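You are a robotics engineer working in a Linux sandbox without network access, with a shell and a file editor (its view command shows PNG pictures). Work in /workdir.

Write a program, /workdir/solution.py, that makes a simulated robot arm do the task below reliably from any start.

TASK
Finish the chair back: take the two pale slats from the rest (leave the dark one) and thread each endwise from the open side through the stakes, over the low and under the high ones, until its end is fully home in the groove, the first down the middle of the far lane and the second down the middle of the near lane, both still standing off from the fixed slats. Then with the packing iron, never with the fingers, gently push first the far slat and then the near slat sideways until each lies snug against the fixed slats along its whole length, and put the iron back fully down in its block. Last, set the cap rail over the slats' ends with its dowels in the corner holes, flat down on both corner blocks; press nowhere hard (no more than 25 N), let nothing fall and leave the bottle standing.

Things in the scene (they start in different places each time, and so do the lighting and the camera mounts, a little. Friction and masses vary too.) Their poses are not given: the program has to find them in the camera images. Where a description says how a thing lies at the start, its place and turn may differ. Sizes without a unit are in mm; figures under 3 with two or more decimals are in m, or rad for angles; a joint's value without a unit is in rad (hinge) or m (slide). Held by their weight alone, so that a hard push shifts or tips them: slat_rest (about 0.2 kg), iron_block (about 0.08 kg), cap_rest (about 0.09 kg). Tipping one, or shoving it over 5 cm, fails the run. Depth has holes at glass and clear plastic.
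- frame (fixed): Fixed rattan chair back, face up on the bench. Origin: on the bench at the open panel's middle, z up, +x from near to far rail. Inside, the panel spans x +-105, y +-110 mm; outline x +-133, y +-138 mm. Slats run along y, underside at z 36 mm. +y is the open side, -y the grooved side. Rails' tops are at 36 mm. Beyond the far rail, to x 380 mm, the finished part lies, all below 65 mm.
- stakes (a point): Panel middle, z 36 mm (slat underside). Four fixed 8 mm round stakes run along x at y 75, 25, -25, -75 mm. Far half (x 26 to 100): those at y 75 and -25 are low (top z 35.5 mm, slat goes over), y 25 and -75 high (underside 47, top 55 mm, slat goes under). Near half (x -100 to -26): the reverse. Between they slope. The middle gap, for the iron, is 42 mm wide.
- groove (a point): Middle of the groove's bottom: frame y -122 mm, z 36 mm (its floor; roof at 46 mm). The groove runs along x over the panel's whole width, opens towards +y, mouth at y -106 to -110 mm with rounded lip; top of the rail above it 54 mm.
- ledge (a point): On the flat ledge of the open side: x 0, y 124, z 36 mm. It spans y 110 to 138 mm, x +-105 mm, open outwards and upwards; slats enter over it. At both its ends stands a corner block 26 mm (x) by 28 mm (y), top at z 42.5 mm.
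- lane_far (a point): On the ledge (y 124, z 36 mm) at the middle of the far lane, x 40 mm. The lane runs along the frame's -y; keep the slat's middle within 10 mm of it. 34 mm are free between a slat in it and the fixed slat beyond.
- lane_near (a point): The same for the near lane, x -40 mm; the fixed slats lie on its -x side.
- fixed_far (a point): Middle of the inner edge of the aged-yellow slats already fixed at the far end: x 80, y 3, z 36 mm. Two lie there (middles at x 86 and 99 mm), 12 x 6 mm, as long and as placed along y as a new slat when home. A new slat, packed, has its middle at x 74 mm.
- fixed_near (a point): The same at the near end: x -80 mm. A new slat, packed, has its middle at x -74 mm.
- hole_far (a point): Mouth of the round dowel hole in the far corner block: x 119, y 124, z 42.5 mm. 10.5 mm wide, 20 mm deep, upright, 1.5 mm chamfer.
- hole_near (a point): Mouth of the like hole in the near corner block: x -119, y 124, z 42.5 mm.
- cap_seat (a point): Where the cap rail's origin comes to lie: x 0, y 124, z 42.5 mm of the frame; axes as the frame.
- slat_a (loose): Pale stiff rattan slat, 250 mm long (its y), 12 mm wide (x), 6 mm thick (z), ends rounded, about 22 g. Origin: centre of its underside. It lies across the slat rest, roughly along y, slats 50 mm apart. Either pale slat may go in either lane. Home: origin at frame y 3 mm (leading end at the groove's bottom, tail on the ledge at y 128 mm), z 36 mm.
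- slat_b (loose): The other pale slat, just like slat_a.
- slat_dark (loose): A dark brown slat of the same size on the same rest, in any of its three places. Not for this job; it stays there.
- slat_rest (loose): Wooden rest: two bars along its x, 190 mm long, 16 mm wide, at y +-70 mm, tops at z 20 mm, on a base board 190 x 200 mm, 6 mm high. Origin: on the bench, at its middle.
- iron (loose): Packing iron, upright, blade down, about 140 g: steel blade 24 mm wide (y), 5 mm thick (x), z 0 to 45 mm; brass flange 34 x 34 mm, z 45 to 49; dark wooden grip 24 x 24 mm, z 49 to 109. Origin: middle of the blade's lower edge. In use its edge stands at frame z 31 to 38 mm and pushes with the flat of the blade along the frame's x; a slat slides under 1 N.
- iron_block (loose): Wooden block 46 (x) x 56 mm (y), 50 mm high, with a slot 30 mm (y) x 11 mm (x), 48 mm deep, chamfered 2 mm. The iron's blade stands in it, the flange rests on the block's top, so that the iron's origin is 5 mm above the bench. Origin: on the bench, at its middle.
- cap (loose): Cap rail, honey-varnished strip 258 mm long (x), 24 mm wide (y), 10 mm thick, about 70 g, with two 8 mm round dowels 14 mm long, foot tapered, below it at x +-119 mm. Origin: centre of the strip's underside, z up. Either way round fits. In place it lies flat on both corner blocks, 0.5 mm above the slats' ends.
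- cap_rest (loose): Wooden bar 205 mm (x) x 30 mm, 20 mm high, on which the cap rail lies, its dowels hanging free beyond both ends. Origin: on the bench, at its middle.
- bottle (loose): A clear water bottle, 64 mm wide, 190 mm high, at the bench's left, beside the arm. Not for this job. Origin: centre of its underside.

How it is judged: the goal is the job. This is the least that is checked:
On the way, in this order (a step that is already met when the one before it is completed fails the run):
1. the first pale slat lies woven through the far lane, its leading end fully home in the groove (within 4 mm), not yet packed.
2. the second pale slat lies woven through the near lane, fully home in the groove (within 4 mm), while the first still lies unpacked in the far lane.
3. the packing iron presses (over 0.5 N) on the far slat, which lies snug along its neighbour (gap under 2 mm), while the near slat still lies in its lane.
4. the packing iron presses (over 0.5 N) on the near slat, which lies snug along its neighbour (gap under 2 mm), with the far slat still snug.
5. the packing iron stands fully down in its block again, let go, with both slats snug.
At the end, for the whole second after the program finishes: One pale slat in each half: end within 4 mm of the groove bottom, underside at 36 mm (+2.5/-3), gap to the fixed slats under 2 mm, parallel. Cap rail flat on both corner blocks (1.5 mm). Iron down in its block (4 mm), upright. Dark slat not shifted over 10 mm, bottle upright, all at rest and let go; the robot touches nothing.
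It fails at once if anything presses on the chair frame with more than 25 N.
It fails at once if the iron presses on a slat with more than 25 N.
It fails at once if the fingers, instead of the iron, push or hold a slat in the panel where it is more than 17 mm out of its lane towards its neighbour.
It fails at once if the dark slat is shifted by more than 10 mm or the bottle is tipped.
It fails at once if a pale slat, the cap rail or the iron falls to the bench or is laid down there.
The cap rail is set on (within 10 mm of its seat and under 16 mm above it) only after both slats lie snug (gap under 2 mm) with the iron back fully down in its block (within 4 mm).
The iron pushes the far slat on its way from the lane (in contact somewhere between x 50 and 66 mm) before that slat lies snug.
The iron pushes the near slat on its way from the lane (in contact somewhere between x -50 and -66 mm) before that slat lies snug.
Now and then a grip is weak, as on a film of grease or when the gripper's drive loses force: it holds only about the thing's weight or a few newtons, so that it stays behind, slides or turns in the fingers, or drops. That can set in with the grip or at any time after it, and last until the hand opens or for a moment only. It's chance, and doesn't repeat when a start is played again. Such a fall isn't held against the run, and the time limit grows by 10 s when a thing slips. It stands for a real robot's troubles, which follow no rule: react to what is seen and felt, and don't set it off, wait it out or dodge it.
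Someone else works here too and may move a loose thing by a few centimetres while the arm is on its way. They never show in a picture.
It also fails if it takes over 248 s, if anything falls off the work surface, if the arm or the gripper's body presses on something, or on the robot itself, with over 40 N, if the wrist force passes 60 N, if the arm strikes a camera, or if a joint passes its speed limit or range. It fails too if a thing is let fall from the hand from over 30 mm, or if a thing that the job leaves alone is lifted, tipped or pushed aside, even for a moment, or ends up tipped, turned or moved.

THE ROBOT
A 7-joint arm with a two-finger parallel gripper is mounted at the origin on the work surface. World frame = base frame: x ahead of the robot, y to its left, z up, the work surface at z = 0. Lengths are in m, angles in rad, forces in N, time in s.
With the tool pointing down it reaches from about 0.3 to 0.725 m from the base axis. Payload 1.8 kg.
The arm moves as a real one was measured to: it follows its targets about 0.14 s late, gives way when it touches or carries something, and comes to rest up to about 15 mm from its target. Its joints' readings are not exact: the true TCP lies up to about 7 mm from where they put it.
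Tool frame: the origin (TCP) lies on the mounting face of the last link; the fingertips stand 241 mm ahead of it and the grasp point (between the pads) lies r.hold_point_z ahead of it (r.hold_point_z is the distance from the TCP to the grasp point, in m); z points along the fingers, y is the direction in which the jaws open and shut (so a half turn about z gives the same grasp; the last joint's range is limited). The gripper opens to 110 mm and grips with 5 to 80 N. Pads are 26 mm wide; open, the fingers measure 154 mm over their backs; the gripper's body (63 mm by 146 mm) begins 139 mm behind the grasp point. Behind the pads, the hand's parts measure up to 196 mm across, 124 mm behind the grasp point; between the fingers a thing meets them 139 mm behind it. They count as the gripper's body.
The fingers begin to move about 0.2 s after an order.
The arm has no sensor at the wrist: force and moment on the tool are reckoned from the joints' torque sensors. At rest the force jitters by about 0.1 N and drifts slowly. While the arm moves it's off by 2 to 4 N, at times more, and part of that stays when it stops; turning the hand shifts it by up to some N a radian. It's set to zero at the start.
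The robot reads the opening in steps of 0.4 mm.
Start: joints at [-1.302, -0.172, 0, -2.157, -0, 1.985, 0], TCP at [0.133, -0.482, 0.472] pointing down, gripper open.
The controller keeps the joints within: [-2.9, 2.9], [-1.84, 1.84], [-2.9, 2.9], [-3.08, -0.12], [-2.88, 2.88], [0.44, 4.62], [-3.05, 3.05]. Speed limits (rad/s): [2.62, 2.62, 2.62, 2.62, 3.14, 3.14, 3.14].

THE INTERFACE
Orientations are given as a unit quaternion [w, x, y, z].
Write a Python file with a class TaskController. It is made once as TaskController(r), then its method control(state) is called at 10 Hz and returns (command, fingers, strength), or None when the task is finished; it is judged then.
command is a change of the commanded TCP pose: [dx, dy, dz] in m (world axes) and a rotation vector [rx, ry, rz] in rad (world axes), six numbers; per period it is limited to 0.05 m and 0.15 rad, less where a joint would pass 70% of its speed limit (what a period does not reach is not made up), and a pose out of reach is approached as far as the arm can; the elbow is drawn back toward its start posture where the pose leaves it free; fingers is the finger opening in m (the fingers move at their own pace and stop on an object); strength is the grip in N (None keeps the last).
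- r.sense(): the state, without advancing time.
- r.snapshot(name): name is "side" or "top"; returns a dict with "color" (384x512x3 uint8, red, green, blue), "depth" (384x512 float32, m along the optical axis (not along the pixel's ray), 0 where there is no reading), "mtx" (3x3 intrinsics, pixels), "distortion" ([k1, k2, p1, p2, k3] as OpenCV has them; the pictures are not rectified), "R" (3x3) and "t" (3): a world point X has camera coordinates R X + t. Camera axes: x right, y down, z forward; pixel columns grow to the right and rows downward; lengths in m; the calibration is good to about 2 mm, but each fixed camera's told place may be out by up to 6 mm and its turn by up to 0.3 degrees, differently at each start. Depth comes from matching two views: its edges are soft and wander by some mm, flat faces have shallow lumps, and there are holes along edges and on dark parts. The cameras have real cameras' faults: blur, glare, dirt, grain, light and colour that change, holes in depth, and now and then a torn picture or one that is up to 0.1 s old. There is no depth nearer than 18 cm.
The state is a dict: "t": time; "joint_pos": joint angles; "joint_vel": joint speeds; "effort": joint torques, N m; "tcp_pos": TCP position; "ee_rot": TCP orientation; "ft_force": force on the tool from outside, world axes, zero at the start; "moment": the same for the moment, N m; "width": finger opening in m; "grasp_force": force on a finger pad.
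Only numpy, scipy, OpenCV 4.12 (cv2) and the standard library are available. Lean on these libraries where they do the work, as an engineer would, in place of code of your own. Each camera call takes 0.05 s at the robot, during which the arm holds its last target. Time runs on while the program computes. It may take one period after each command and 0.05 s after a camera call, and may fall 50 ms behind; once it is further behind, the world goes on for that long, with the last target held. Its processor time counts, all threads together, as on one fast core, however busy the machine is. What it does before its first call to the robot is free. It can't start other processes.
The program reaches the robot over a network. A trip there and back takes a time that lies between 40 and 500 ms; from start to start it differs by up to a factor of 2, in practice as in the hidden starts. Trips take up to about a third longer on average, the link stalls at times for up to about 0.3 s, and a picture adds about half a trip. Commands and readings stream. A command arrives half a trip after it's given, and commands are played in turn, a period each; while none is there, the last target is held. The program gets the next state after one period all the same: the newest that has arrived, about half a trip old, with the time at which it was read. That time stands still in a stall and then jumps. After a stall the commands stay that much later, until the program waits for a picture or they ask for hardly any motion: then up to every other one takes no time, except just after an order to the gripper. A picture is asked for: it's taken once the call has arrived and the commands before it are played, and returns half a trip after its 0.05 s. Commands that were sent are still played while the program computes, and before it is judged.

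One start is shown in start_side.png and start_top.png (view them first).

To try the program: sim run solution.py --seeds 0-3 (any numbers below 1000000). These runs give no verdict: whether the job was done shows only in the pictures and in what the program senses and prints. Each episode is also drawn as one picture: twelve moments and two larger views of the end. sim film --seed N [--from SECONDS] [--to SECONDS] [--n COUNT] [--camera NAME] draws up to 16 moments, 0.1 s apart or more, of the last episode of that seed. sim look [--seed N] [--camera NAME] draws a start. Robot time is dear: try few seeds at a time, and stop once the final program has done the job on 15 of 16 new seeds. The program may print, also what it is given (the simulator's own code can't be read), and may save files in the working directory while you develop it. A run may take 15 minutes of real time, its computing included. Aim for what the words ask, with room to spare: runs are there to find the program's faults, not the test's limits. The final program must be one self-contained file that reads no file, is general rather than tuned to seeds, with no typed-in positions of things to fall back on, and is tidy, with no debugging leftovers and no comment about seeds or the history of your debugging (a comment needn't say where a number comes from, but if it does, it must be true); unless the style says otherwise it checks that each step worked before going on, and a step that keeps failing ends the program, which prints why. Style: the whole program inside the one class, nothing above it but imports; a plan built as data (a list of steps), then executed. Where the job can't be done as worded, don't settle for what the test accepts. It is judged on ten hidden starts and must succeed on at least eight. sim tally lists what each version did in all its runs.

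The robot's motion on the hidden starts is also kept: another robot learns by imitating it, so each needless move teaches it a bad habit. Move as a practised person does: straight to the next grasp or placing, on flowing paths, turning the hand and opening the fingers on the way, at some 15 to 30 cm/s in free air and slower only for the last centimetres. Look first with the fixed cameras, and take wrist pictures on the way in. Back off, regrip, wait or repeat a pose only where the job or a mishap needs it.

View /workdir/start_side.png

View /workdir/start_top.png

```bash
cd /workdir; ls -la; sim --help; sim run --help; sim look --help; sim film --help; nproc; python3 -c "import cv2,scipy,numpy;print(cv2.__version__,scipy.__version__,numpy.__version__)"; python3 -c "import matplotlib"
```

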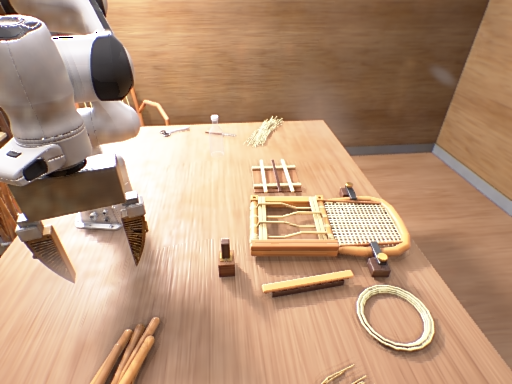

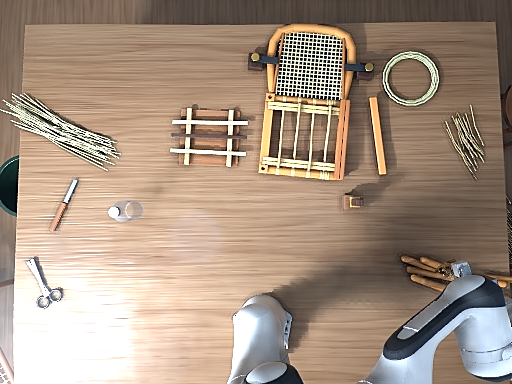

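```text
total 528
drwxr-xr-x  3 agent agent   4096 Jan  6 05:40 .
drwxr-xr-x 23 root  root    4096 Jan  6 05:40 ..
drwxr-xr-x  2 agent agent   4096 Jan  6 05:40 pics
-rw-r--r--  1 agent agent 251504 Jan  1  1970 start_side.png
-rw-r--r--  1 agent agent 270975 Jan  1  1970 start_top.png
usage: sim [-h] {run,look,film,tally} ...

positional arguments:
  {run,look,film,tally}

options:
  -h, --help            show this help message and exit
usage: sim run [-h] [--seeds SEEDS] [--film] program

positional arguments:
  program

options:
  -h, --help     show this help message and exit
  --seeds SEEDS
  --film
usage: sim look [-h] [--seed SEED] [--camera CAMERA]

options:
  -h, --help       show this help message and exit
  --seed SEED
  --camera CAMERA
usage: sim film [-h] [--seed SEED] [--from START] [--to STOP] [--n N]
                [--camera CAMERA]

options:
  -h, --help       show this help message and exit
  --seed SEED
  --from START
  --to STOP
  --n N
  --camera CAMERA
4
4.12.0 1.16.1 2.3.5
Traceback (most recent call last):
  File "<string>", line 1, in <module>
    import matplotlib
ModuleNotFoundError: No module named 'matplotlib'
```

```bash
cd /workdir; mkdir -p d; cat > grab.py <<'E'
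import numpy as np, pickle, time, os
class TaskController:
    def __init__(s, r):
        s.r=r
        print([a for a in dir(r) if not a.startswith('_')], r.hold_point_z)
        st=r.sense(); print(st)
        D={'side':[],'top':[]}
        for i in range(4):
            for c in D:
                D[c].append(r.snapshot(c)); print(r.sense()['t'])
        for c in D:
            print({k:v for k,v in D[c][0].items() if k not in('color','depth')})
        pickle.dump(D,open('d/g_%d.pkl'%int(abs(D['top'][0]['t'][0])*1e6),'wb'))
        print('d/g_%d.pkl'%int(abs(D['top'][0]['t'][0])*1e6))
    def control(s, st): return None
E
time sim run grab.py --seeds 0-3; ls d pics; sim tally
```

```text
seed 0: ran (2.8 s)
  peaks (forces smoothed over 0.04 s; joint_speed as a share of its limit): {'wrist_N': 0.06, 'joint_speed': 0.0}
  printed:
    ['PlanningError', 'hold_point_z', 'sense', 'snapshot'] 0.2224
    {'t': 0.0, 'joint_pos': array([-1.30200111e+00, -1.72519805e-01,  1.28572957e-05, -2.15733534e+00,
           -1.56092845e-07,  1.98513168e+00,  1.98354938e-06]), 'joint_vel': array([-0.0010495 , -0.00077575, -0.0007541 , -0.00010164,  0.00050711,
            0.00172336,  0.00047264]), 'effort': array([-1.55325541e-02, -2.68696873e+01, -1.82700139e-01,  2.52071977e+01,
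            7.32109231e-01,  2.69590015e+00, -1.28948838e-02]), 'tcp_pos': array([ 0.13274055, -0.48185926,  0.47254878]), 'ee_rot': array([ 9.67227402e-05,  7.95481122e-01, -6.05978348e-01,  1.25031529e-04]), 'ft_force': array([0., 0., 0.]), 'moment': array([-0.00182442, -0.0011801 , -0.00274422]), 'grasp_force': 0.0, 'width': 0.11062999999999999}
    0.1417
    0.3333
    0.5167
    0.7083
    0.8917
    1.0833
    1.2667
    1.4583
    {'mtx': array([[312.088,   0.   , 254.596],
           [  0.   , 311.704, 193.084],
           [  0.   ,   0.   ,   1.   ]]), 'distortion': array([-5.351e-02,  6.217e-02,  3.000e-05,  8.800e-04, -2.040e-02]), 'R': array([[ 0.9911736 , -0.1320084 , -0.01219352],
           [-0.08511242, -0.56313434, -0.82197056],
           [ 0.10164042,  0.81575333, -0.56939944]]), 't': array([-0.48760821,  0.08809458,  1.1366805 ])}
    {'mtx': array([[393.6 ,   0.  , 255.58],
           [  0.  , 393.6 , 167.1 ],
           [  0.  ,   0.  ,   1.  ]]), 'distortion': array([ 0.16, -0.22,  0.  ,  0.  ,  0.  ]), 'R': array([[ 1.10850593e-02, -9.99938479e-01, -3.99583883e-04],
           [-9.95689365e-01, -1.10011524e-02, -9.20959404e-02],
           [ 9.20858787e-02,  1.41875038e-03, -9.95750058e-01]]), 't': array([-0.002678  ,  0.49455591,  1.27754209])}
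    d/g_2678.pkl
seed 1: ran (2.59 s)
  peaks (forces smoothed over 0.04 s; joint_speed as a share of its limit): {'wrist_N': 0.06, 'joint_speed': 0.0}
  printed:
    ['PlanningError', 'hold_point_z', 'sense', 'snapshot'] 0.2224
    {'t': 0.0, 'joint_pos': array([-1.30199981e+00, -1.72518606e-01,  1.10319700e-05, -2.15733664e+00,
            2.13644871e-07,  1.98513514e+00, -6.03513960e-07]), 'joint_vel': array([-0.00089421, -0.00038138,  0.00127192,  0.00081703,  0.00064041,
            0.0009173 ,  0.00077688]), 'effort': array([-1.35340574e-02, -2.68548166e+01, -1.75551245e-01,  2.52248996e+01,
            7.45355874e-01,  2.70161154e+00, -1.31277191e-02]), 'tcp_pos': array([ 0.13274037, -0.48185961,  0.47254787]), 'ee_rot': array([ 9.67544436e-05,  7.95481713e-01, -6.05977573e-01,  1.25610581e-04]), 'ft_force': array([0., 0., 0.]), 'moment': array([ 0.00270802, -0.00619583,  0.0018331 ]), 'grasp_force': 0.0, 'width': 0.11062999999999999}
    0.125
    0.2917
    0.45
    0.6167
    0.775
    0.9333
    1.1
    1.2583
    {'mtx': array([[312.088,   0.   , 254.596],
           [  0.   , 311.704, 193.084],
           [  0.   ,   0.   ,   1.   ]]), 'distortion': array([-5.351e-02,  6.217e-02,  3.000e-05,  8.800e-04, -2.040e-02]), 'R': array([[ 0.99550383, -0.09450365, -0.00641717],
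           [-0.05808871, -0.55558657, -0.82942707],
           [ 0.07481859,  0.82607059, -0.55857816]]), 't': array([-0.47469922,  0.08645223,  1.14729452])}
    {'mtx': array([[393.6 ,   0.  , 255.58],
           [  0.  , 393.6 , 167.1 ],
           [  0.  ,   0.  ,   1.  ]]), 'distortion': array([ 0.16, -0.22,  0.  ,  0.  ,  0.  ]), 'R': array([[ 0.01428815, -0.99963703,  0.02283962],
           [-0.99534687, -0.01639627, -0.09495138],
           [ 0.0952914 , -0.02137667, -0.99521987]]), 't': array([-0.01340887,  0.49617692,  1.25814099])}
    d/g_13408.pkl
seed 2: ran (3.4 s)
  peaks (forces smoothed over 0.04 s; joint_speed as a share of its limit): {'wrist_N': 0.06, 'joint_speed': 0.0}
  printed:
    ['PlanningError', 'hold_point_z', 'sense', 'snapshot'] 0.2224
    {'t': 0.0, 'joint_pos': array([-1.30199804e+00, -1.72518561e-01,  1.18737777e-05, -2.15733546e+00,
           -1.21036668e-06,  1.98513619e+00,  2.68764914e-07]), 'joint_vel': array([ 6.74396134e-04,  4.23171533e-05,  7.61757454e-04, -8.75819558e-04,
            5.09321622e-04,  3.75456601e-04,  4.48621939e-04]), 'effort': array([-1.58008274e-02, -2.68684662e+01, -1.97776702e-01,  2.52070355e+01,
            7.36183222e-01,  2.69690940e+00, -2.89799111e-02]), 'tcp_pos': array([ 0.13274164, -0.48185961,  0.4725485 ]), 'ee_rot': array([ 9.79925432e-05,  7.95482407e-01, -6.05976662e-01,  1.26041463e-04]), 'ft_force': array([0., 0., 0.]), 'moment': array([ 0.00068201,  0.00355807, -0.00193786]), 'grasp_force': 0.0, 'width': 0.11062999999999999}
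    0.1917
    0.4583
    0.725
    0.9833
    1.2417
    1.5083
    1.7667
    2.0333
    {'mtx': array([[312.088,   0.   , 254.596],
           [  0.   , 311.704, 193.084],
           [  0.   ,   0.   ,   1.   ]]), 'distortion': array([-5.351e-02,  6.217e-02,  3.000e-05,  8.800e-04, -2.040e-02]), 'R': array([[ 0.99413692, -0.10573612,  0.02261994],
           [-0.03978682, -0.55222554, -0.83274483],
           [ 0.10054251,  0.82696241, -0.5531947 ]]), 't': array([-0.48949311,  0.09700309,  1.13121926])}
    {'mtx': array([[393.6 ,   0.  , 255.58],
           [  0.  , 393.6 , 167.1 ],
           [  0.  ,   0.  ,   1.  ]]), 'distortion': array([ 0.16, -0.22,  0.  ,  0.  ,  0.  ]), 'R': array([[ 2.36559045e-03, -9.99602892e-01, -2.80795634e-02],
           [-9.96026124e-01,  1.44673856e-04, -8.90614378e-02],
           [ 8.90301332e-02,  2.81786616e-02, -9.95630252e-01]]), 't': array([0.02861612, 0.48636184, 1.2621878 ])}
    d/g_28616.pkl
seed 3: ran (2.8 s)
  peaks (forces smoothed over 0.04 s; joint_speed as a share of its limit): {'wrist_N': 0.06, 'joint_speed': 0.0}
  printed:
    ['PlanningError', 'hold_point_z', 'sense', 'snapshot'] 0.2224
    {'t': 0.0, 'joint_pos': array([-1.30199931e+00, -1.72518796e-01,  1.05664931e-05, -2.15733561e+00,
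            1.97523562e-06,  1.98513445e+00,  6.81486662e-07]), 'joint_vel': array([ 1.20086431e-04,  2.51900502e-04, -8.41981611e-05, -6.28570207e-04,
           -5.15959899e-06, -5.34893035e-04,  3.10138875e-04]), 'effort': array([-7.03177514e-04, -2.68621159e+01, -1.90012866e-01,  2.51934547e+01,
            7.35796610e-01,  2.70554074e+00, -1.00241377e-02]), 'tcp_pos': array([ 0.13274051, -0.48185967,  0.47254839]), 'ee_rot': array([ 9.62426847e-05,  7.95481119e-01, -6.05978353e-01,  1.26335498e-04]), 'ft_force': array([0., 0., 0.]), 'moment': array([-0.00180231, -0.00250553, -0.00383139]), 'grasp_force': 0.0, 'width': 0.11062999999999999}
    0.1417
    0.3333
    0.5167
    0.7083
    0.8917
    1.0833
    1.2667
    1.4583
    {'mtx': array([[312.088,   0.   , 254.596],
           [  0.   , 311.704, 193.084],
           [  0.   ,   0.   ,   1.   ]]), 'distortion': array([-5.351e-02,  6.217e-02,  3.000e-05,  8.800e-04, -2.040e-02]), 'R': array([[ 0.99613915, -0.08699175,  0.01179912],
           [-0.03958591, -0.56507228, -0.82409118],
           [ 0.07835649,  0.82044241, -0.56633428]]), 't': array([-0.48053961,  0.07138812,  1.13358248])}
    {'mtx': array([[393.6 ,   0.  , 255.58],
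           [  0.  , 393.6 , 167.1 ],
           [  0.  ,   0.  ,   1.  ]]), 'distortion': array([ 0.16, -0.22,  0.  ,  0.  ,  0.  ]), 'R': array([[ 0.01493272, -0.99987888, -0.00438531],
           [-0.99836188, -0.01466751, -0.05530291],
           [ 0.05523189,  0.00520395, -0.99845999]]), 't': array([-0.01068399,  0.47383999,  1.30956078])}
    d/g_10683.pkl
4 run
d:
g_10683.pkl
g_13408.pkl
g_2678.pkl
g_28616.pkl

pics:
version 1, grab.py: 4 runs, on seeds 0-3; peak wrist force 0 N, highest fall 0 mm, largest shift of a thing to be left alone 0 mm
The program as it stands hasn't run.

real	0m9.488s
user	0m0.023s
sys	0m0.018s
```

```bash
cd /workdir; cat > v.py <<'E'
import pickle,cv2,numpy as np,glob
fs=['d/g_2678.pkl','d/g_13408.pkl','d/g_28616.pkl','d/g_10683.pkl']
Ds=[pickle.load(open(f,'rb')) for f in fs]
rows=[np.hstack([D['top'][0]['color'],D['side'][0]['color']]) for D in Ds]
cv2.imwrite('a.png',np.vstack(rows)[:,:,::-1])
def cloud(s):
    v,u=np.mgrid[:384,:512]
    n=cv2.undistortPoints(np.stack([u,v],-1).reshape(-1,1,2).astype(float),s['mtx'],s['distortion']).reshape(384,512,2)
    P=np.dstack([n,np.ones((384,512))])*s['depth'][...,None]
    return (P-s['t'])@s['R']
D=Ds[0]
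for c,(a,b,e,f) in dict(top=(10,220,150,410),side=(140,310,200,420)).items():
    s=D[c][0];z=cloud(s)[...,2]
    zi=cv2.applyColorMap(np.clip((z+.01)/.09*255,0,255).astype('u1'),cv2.COLORMAP_TURBO);zi[s['depth']==0]=0
    im=np.vstack([s['color'][a:b,e:f,::-1],zi[a:b,e:f]])
    cv2.imwrite(c+'.png',cv2.resize(im,None,fx=4.5,fy=4.5,interpolation=cv2.INTER_CUBIC))
E
python3 v.py
```

View /workdir/a.png

View /workdir/top.png

View /workdir/side.png

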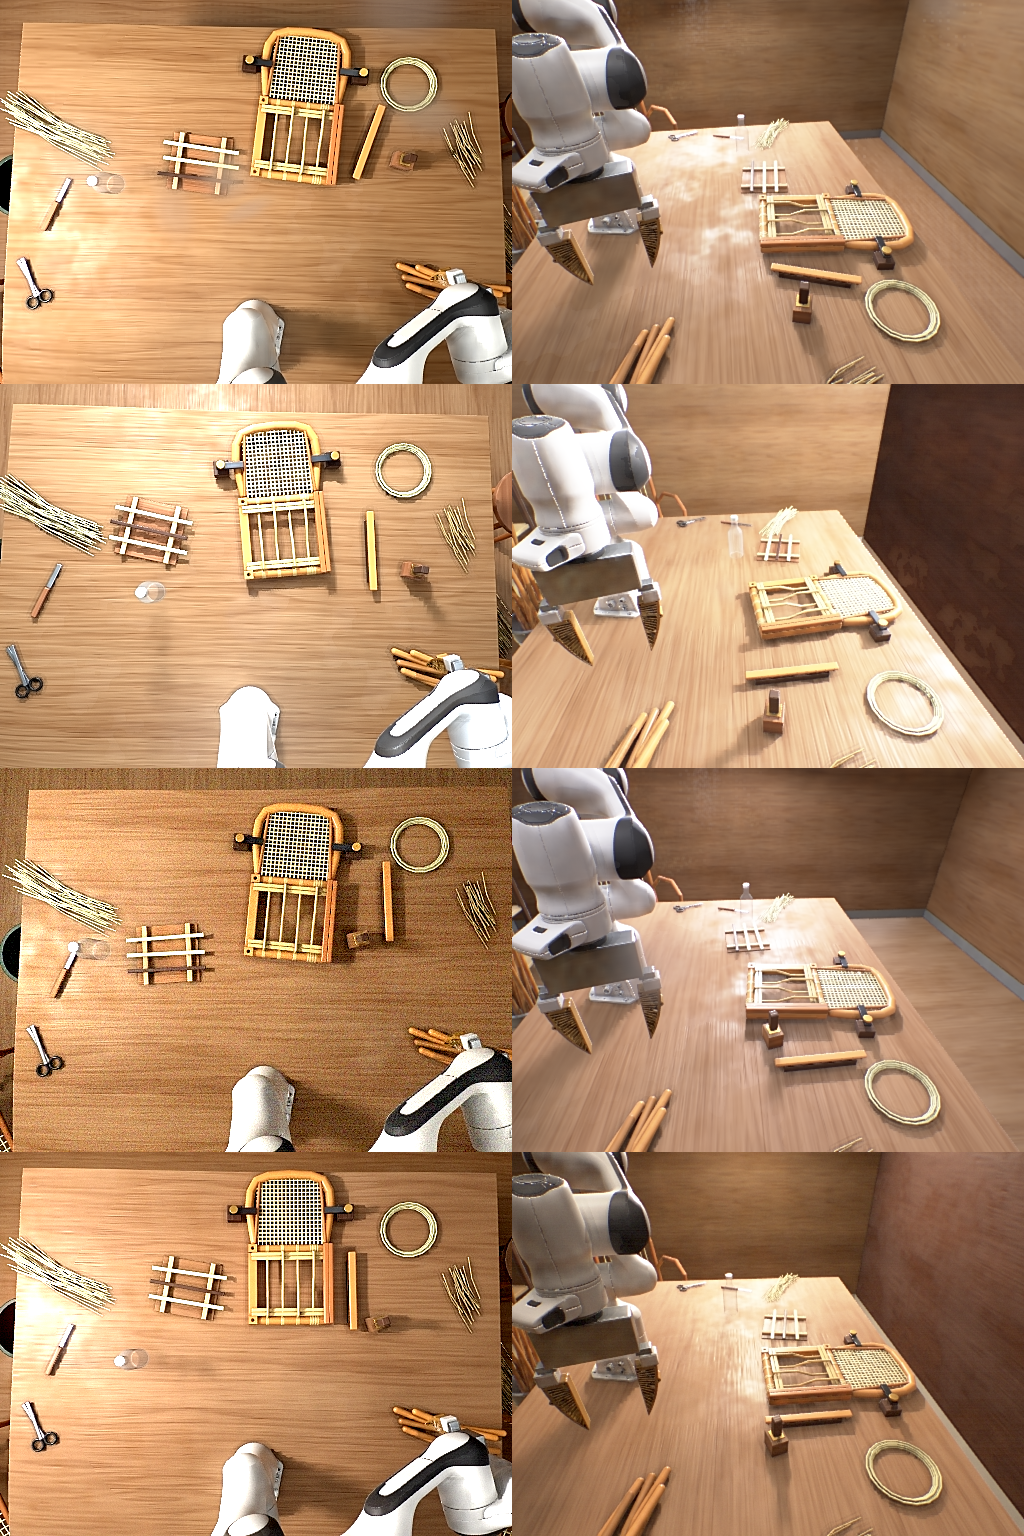

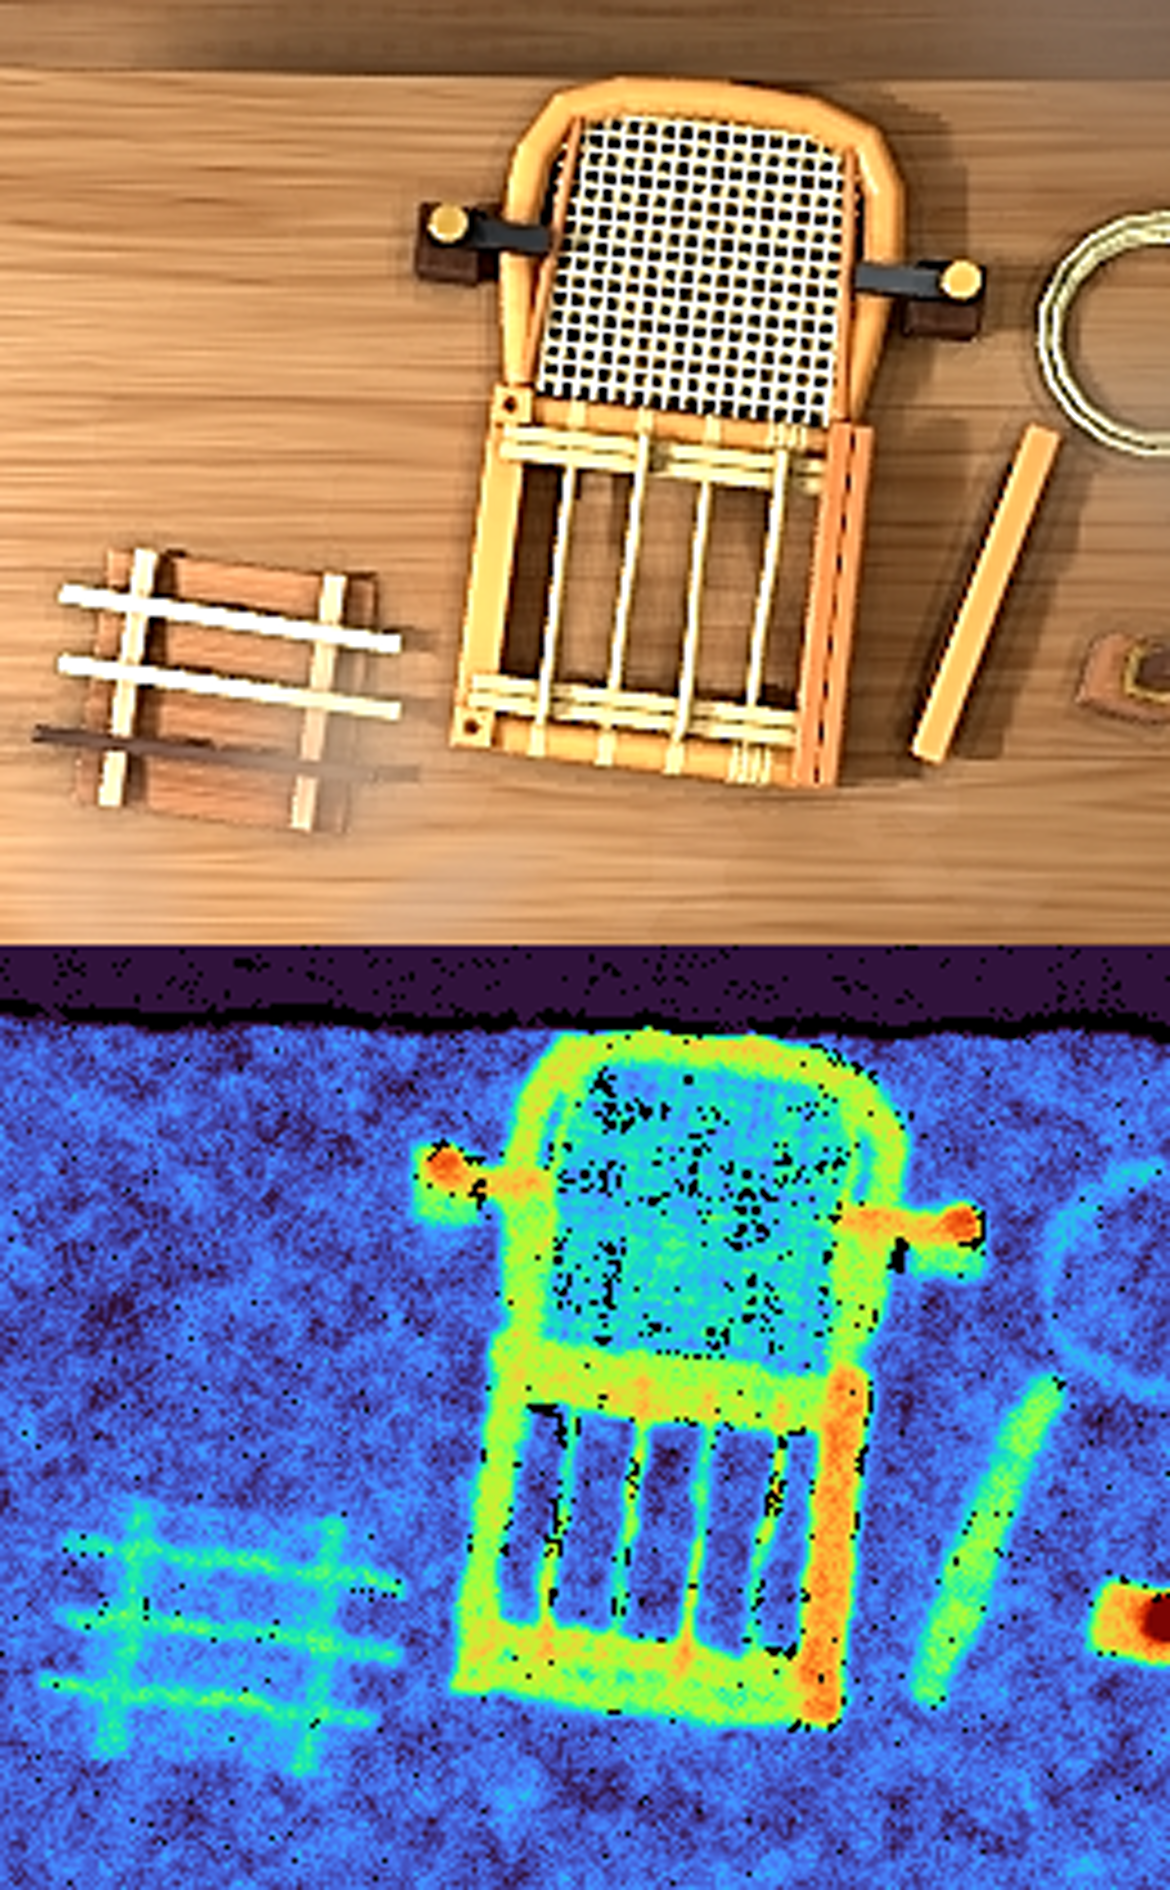

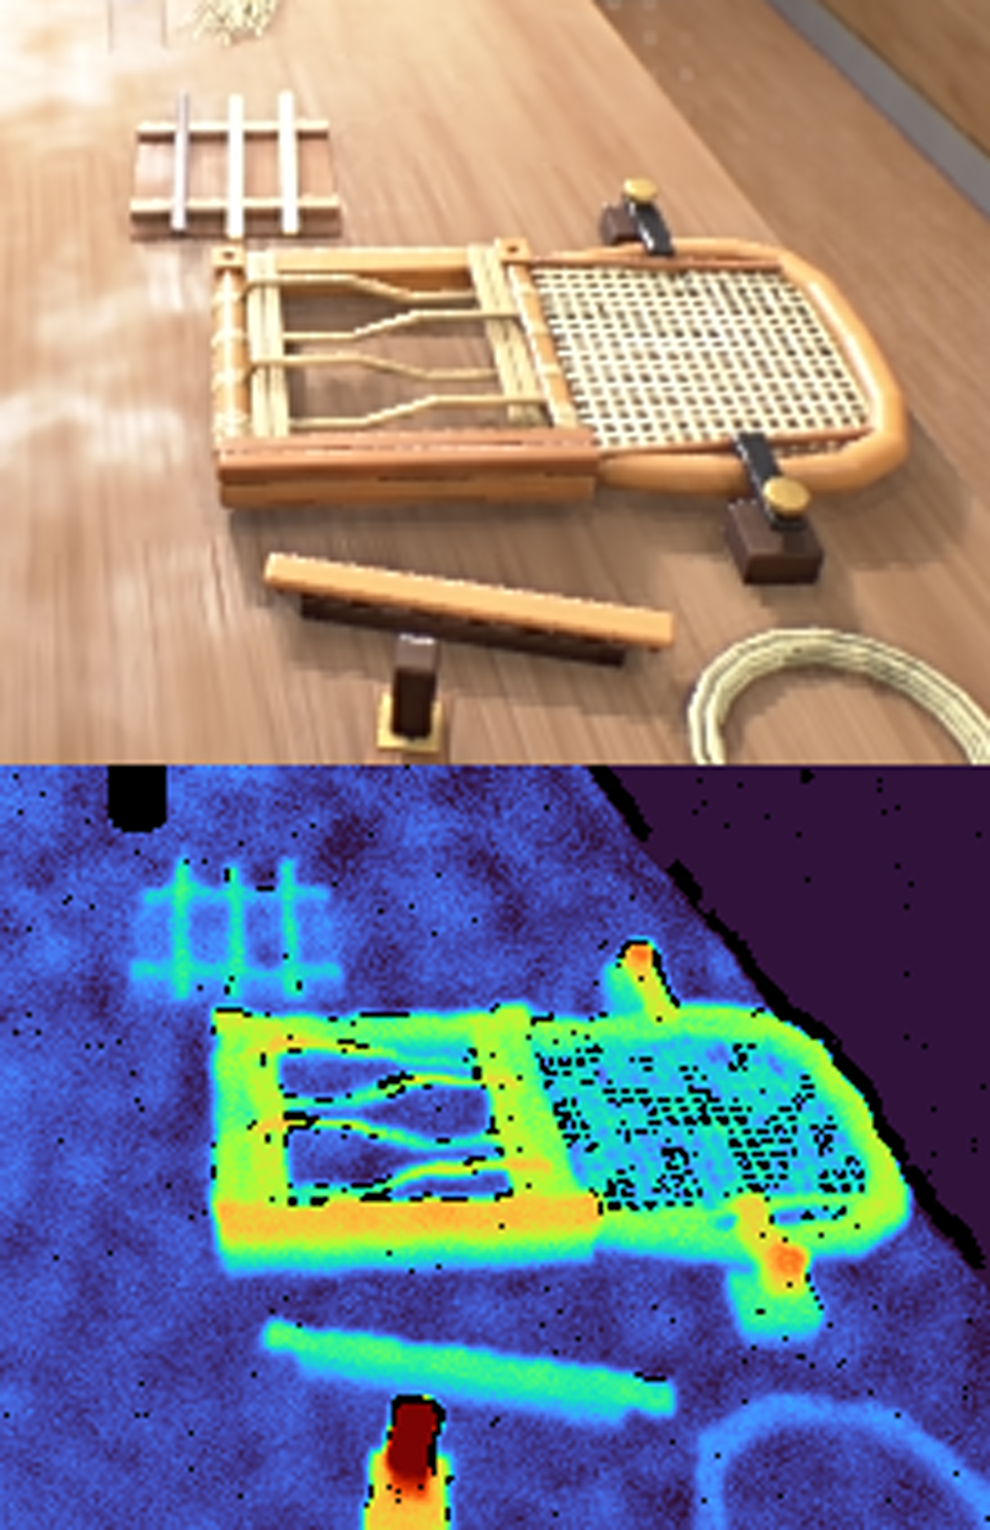

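```bash
cd /workdir; cat > ident.py <<'E'
import numpy as np, pickle
from scipy.spatial.transform import Rotation as Ro
class TaskController:
    def __init__(s, r):
        s.r=r; s.st=r.sense(); s.p=s.st['tcp_pos'].copy(); s.R=Ro.from_quat(s.st['ee_rot'],scalar_first=True)
        s.log=[]; s.pics=[]; s.g=s.run()
    def pic(s):
        s.pics.append((s.r.snapshot('top'),s.r.snapshot('side'),s.r.sense()))
    def go(s,p,yaw,T,hold=15,lin=False,tilt=(0,0,0)):
        R=Ro.from_rotvec(tilt)*Ro.from_euler('z',yaw)*Ro.from_euler('x',np.pi); p0=s.p.copy();R0=s.R; w=(R*R0.inv()).as_rotvec()
        n=int(T*10)
        for i in range(1,n+1+hold):
            u=min(1,i/n); u=u if lin else u**3*(10-15*u+6*u*u)
            q=p0+u*(np.array(p)-p0);Q=Ro.from_rotvec(w*u)*R0
            c=np.r_[q-s.p,(Q*s.R.inv()).as_rotvec()];s.p=q;s.R=Q
            yield c
    def run(s):
        s.w=.04; s.pic(); h=-np.pi/2
        yield from s.go([.37,-.58,.62],h,2); s.pic()
        yield from s.go([.37,-.58,.62],0,2); s.pic()
        yield from s.go([.5,-.35,.40],h,2); s.pic()
        yield from s.go([.55,.35,.34],h,3.5,25); s.pic()
        for i in range(8): yield from s.go([.55,.35,.34-.002*(i+1)],h,.1,7)
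        for i in range(8): yield from s.go([.55,.35,.324+.002*(i+1)],h,.1,7)
        for i in range(8): yield from s.go([.55+.002*(i+1),.35,.34],h,.1,7)
        for i in range(8): yield from s.go([.566-.002*(i+1),.35,.34],h,.1,7)
        yield from s.go([.55,.05,.34],h,6,15,True); s.pic()
        for i in range(6): yield from s.go([.55,.05,.34],h,.1,7,tilt=(.01*(i+1),0,0))
        for i in range(6): yield from s.go([.55,.05,.34],h,.1,7,tilt=(.06-.01*(i+1),0,0))
        yield from s.go([.55,.05,.34],0,2,15); s.pic()
        yield from s.go([.55,.05,.31],0,3,15,True)
        pickle.dump((s.log,s.pics),open('d/id_%d.pkl'%int(abs(s.pics[0][0]['t'][0])*1e6),'wb'))
    def control(s, st):
        s.st=st; s.log.append((st,s.p.copy(),s.R.as_quat()))
        c=next(s.g,None)
        return None if c is None else (c,s.w,20)
E
time sim run ident.py --seeds 2-3; ls d pics; sim look --seed 4 --camera foo
```

```text
seed 2: ran (72.33 s)
  peaks (forces smoothed over 0.04 s; joint_speed as a share of its limit): {'wrist_N': 1.05, 'joint_speed': 0.58}
seed 3: ran (71.2 s)
  peaks (forces smoothed over 0.04 s; joint_speed as a share of its limit): {'wrist_N': 1.06, 'joint_speed': 0.58}; upsets: ['bottle was moved 25 mm at 14.5 s']
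seed 2 drawn, picture: /workdir/pics/film_6_2.png
seed 3 drawn, picture: /workdir/pics/film_6_3.png
2 run
d:
g_10683.pkl
g_13408.pkl
g_2678.pkl
g_28616.pkl
id_10683.pkl
id_28616.pkl

pics:
film_6_2.png
film_6_3.png

real	0m52.217s
user	0m0.035s
sys	0m0.008s
refused: cameras: side, top
```

View /workdir/pics/film_6_3.png

```bash
cd /workdir; cat > pl.py <<'E'
import cv2,numpy as np
def plot(t,series,fn,W=1800,H=260):
    ims=[];cols=[(0,0,220),(0,150,0),(220,0,0),(0,160,200),(200,0,200),(150,150,0),(0,0,0)]
    t=np.array(t)
    for name,Y in series:
        Y=np.array(Y,float).reshape(len(t),-1);im=np.full((H,W,3),255,'u1');lo,hi=np.nanmin(Y),np.nanmax(Y)+1e-9
        X=(50+(t-t[0])/(t[-1]-t[0])*(W-60));f=lambda y:H-15-(y-lo)/(hi-lo)*(H-30)
        st=10**np.floor(np.log10((hi-lo)/2));st=st*(1 if (hi-lo)/st<8 else 2)
        for y in np.arange(np.ceil(lo/st)*st,hi,st):
            cv2.line(im,(50,int(f(y))),(W,int(f(y))),(220,)*3);cv2.putText(im,'%.3g'%round(y,6),(0,int(f(y))+4),0,.4,(0,0,0))
        ts=max(1,int((t[-1]-t[0])/30))
        for x in np.arange(np.ceil(t[0]),t[-1],ts):
            xx=int(np.interp(x,t,X));cv2.line(im,(xx,0),(xx,H),(220,)*3);cv2.putText(im,'%d'%x,(xx,H-2),0,.4,(0,0,0))
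        for k in range(Y.shape[1]): cv2.polylines(im,[np.c_[X,f(Y[:,k])].astype('i4')],False,cols[k],1,cv2.LINE_AA)
        cv2.putText(im,name,(60,15),0,.5,(0,0,0));ims.append(im)
    cv2.imwrite(fn,np.vstack(ims))
E
cat > v2.py <<'E'
import pickle,numpy as np,cv2
from pl import plot
from scipy.spatial.transform import Rotation as Ro
for n in (28616,10683):
    L,P=pickle.load(open(f'd/id_{n}.pkl','rb'))
    t=[l[0]['t'] for l in L];p=np.array([l[0]['tcp_pos'] for l in L]);c=np.array([l[1] for l in L])
    e=np.array([(Ro.from_quat(l[0]['ee_rot'],scalar_first=True)*Ro.from_quat(l[2]).inv()).as_rotvec() for l in L])
    plot(t,[('p',p),('err',np.clip((p-c)*1e3,-100,100)),('rot',np.clip(e,-.2,.2)),('F',[l[0]['ft_force'] for l in L]),('q',[l[0]['joint_pos'] for l in L])],f'p{n}.png')
E
python3 v2.py
```

View /workdir/p10683.png

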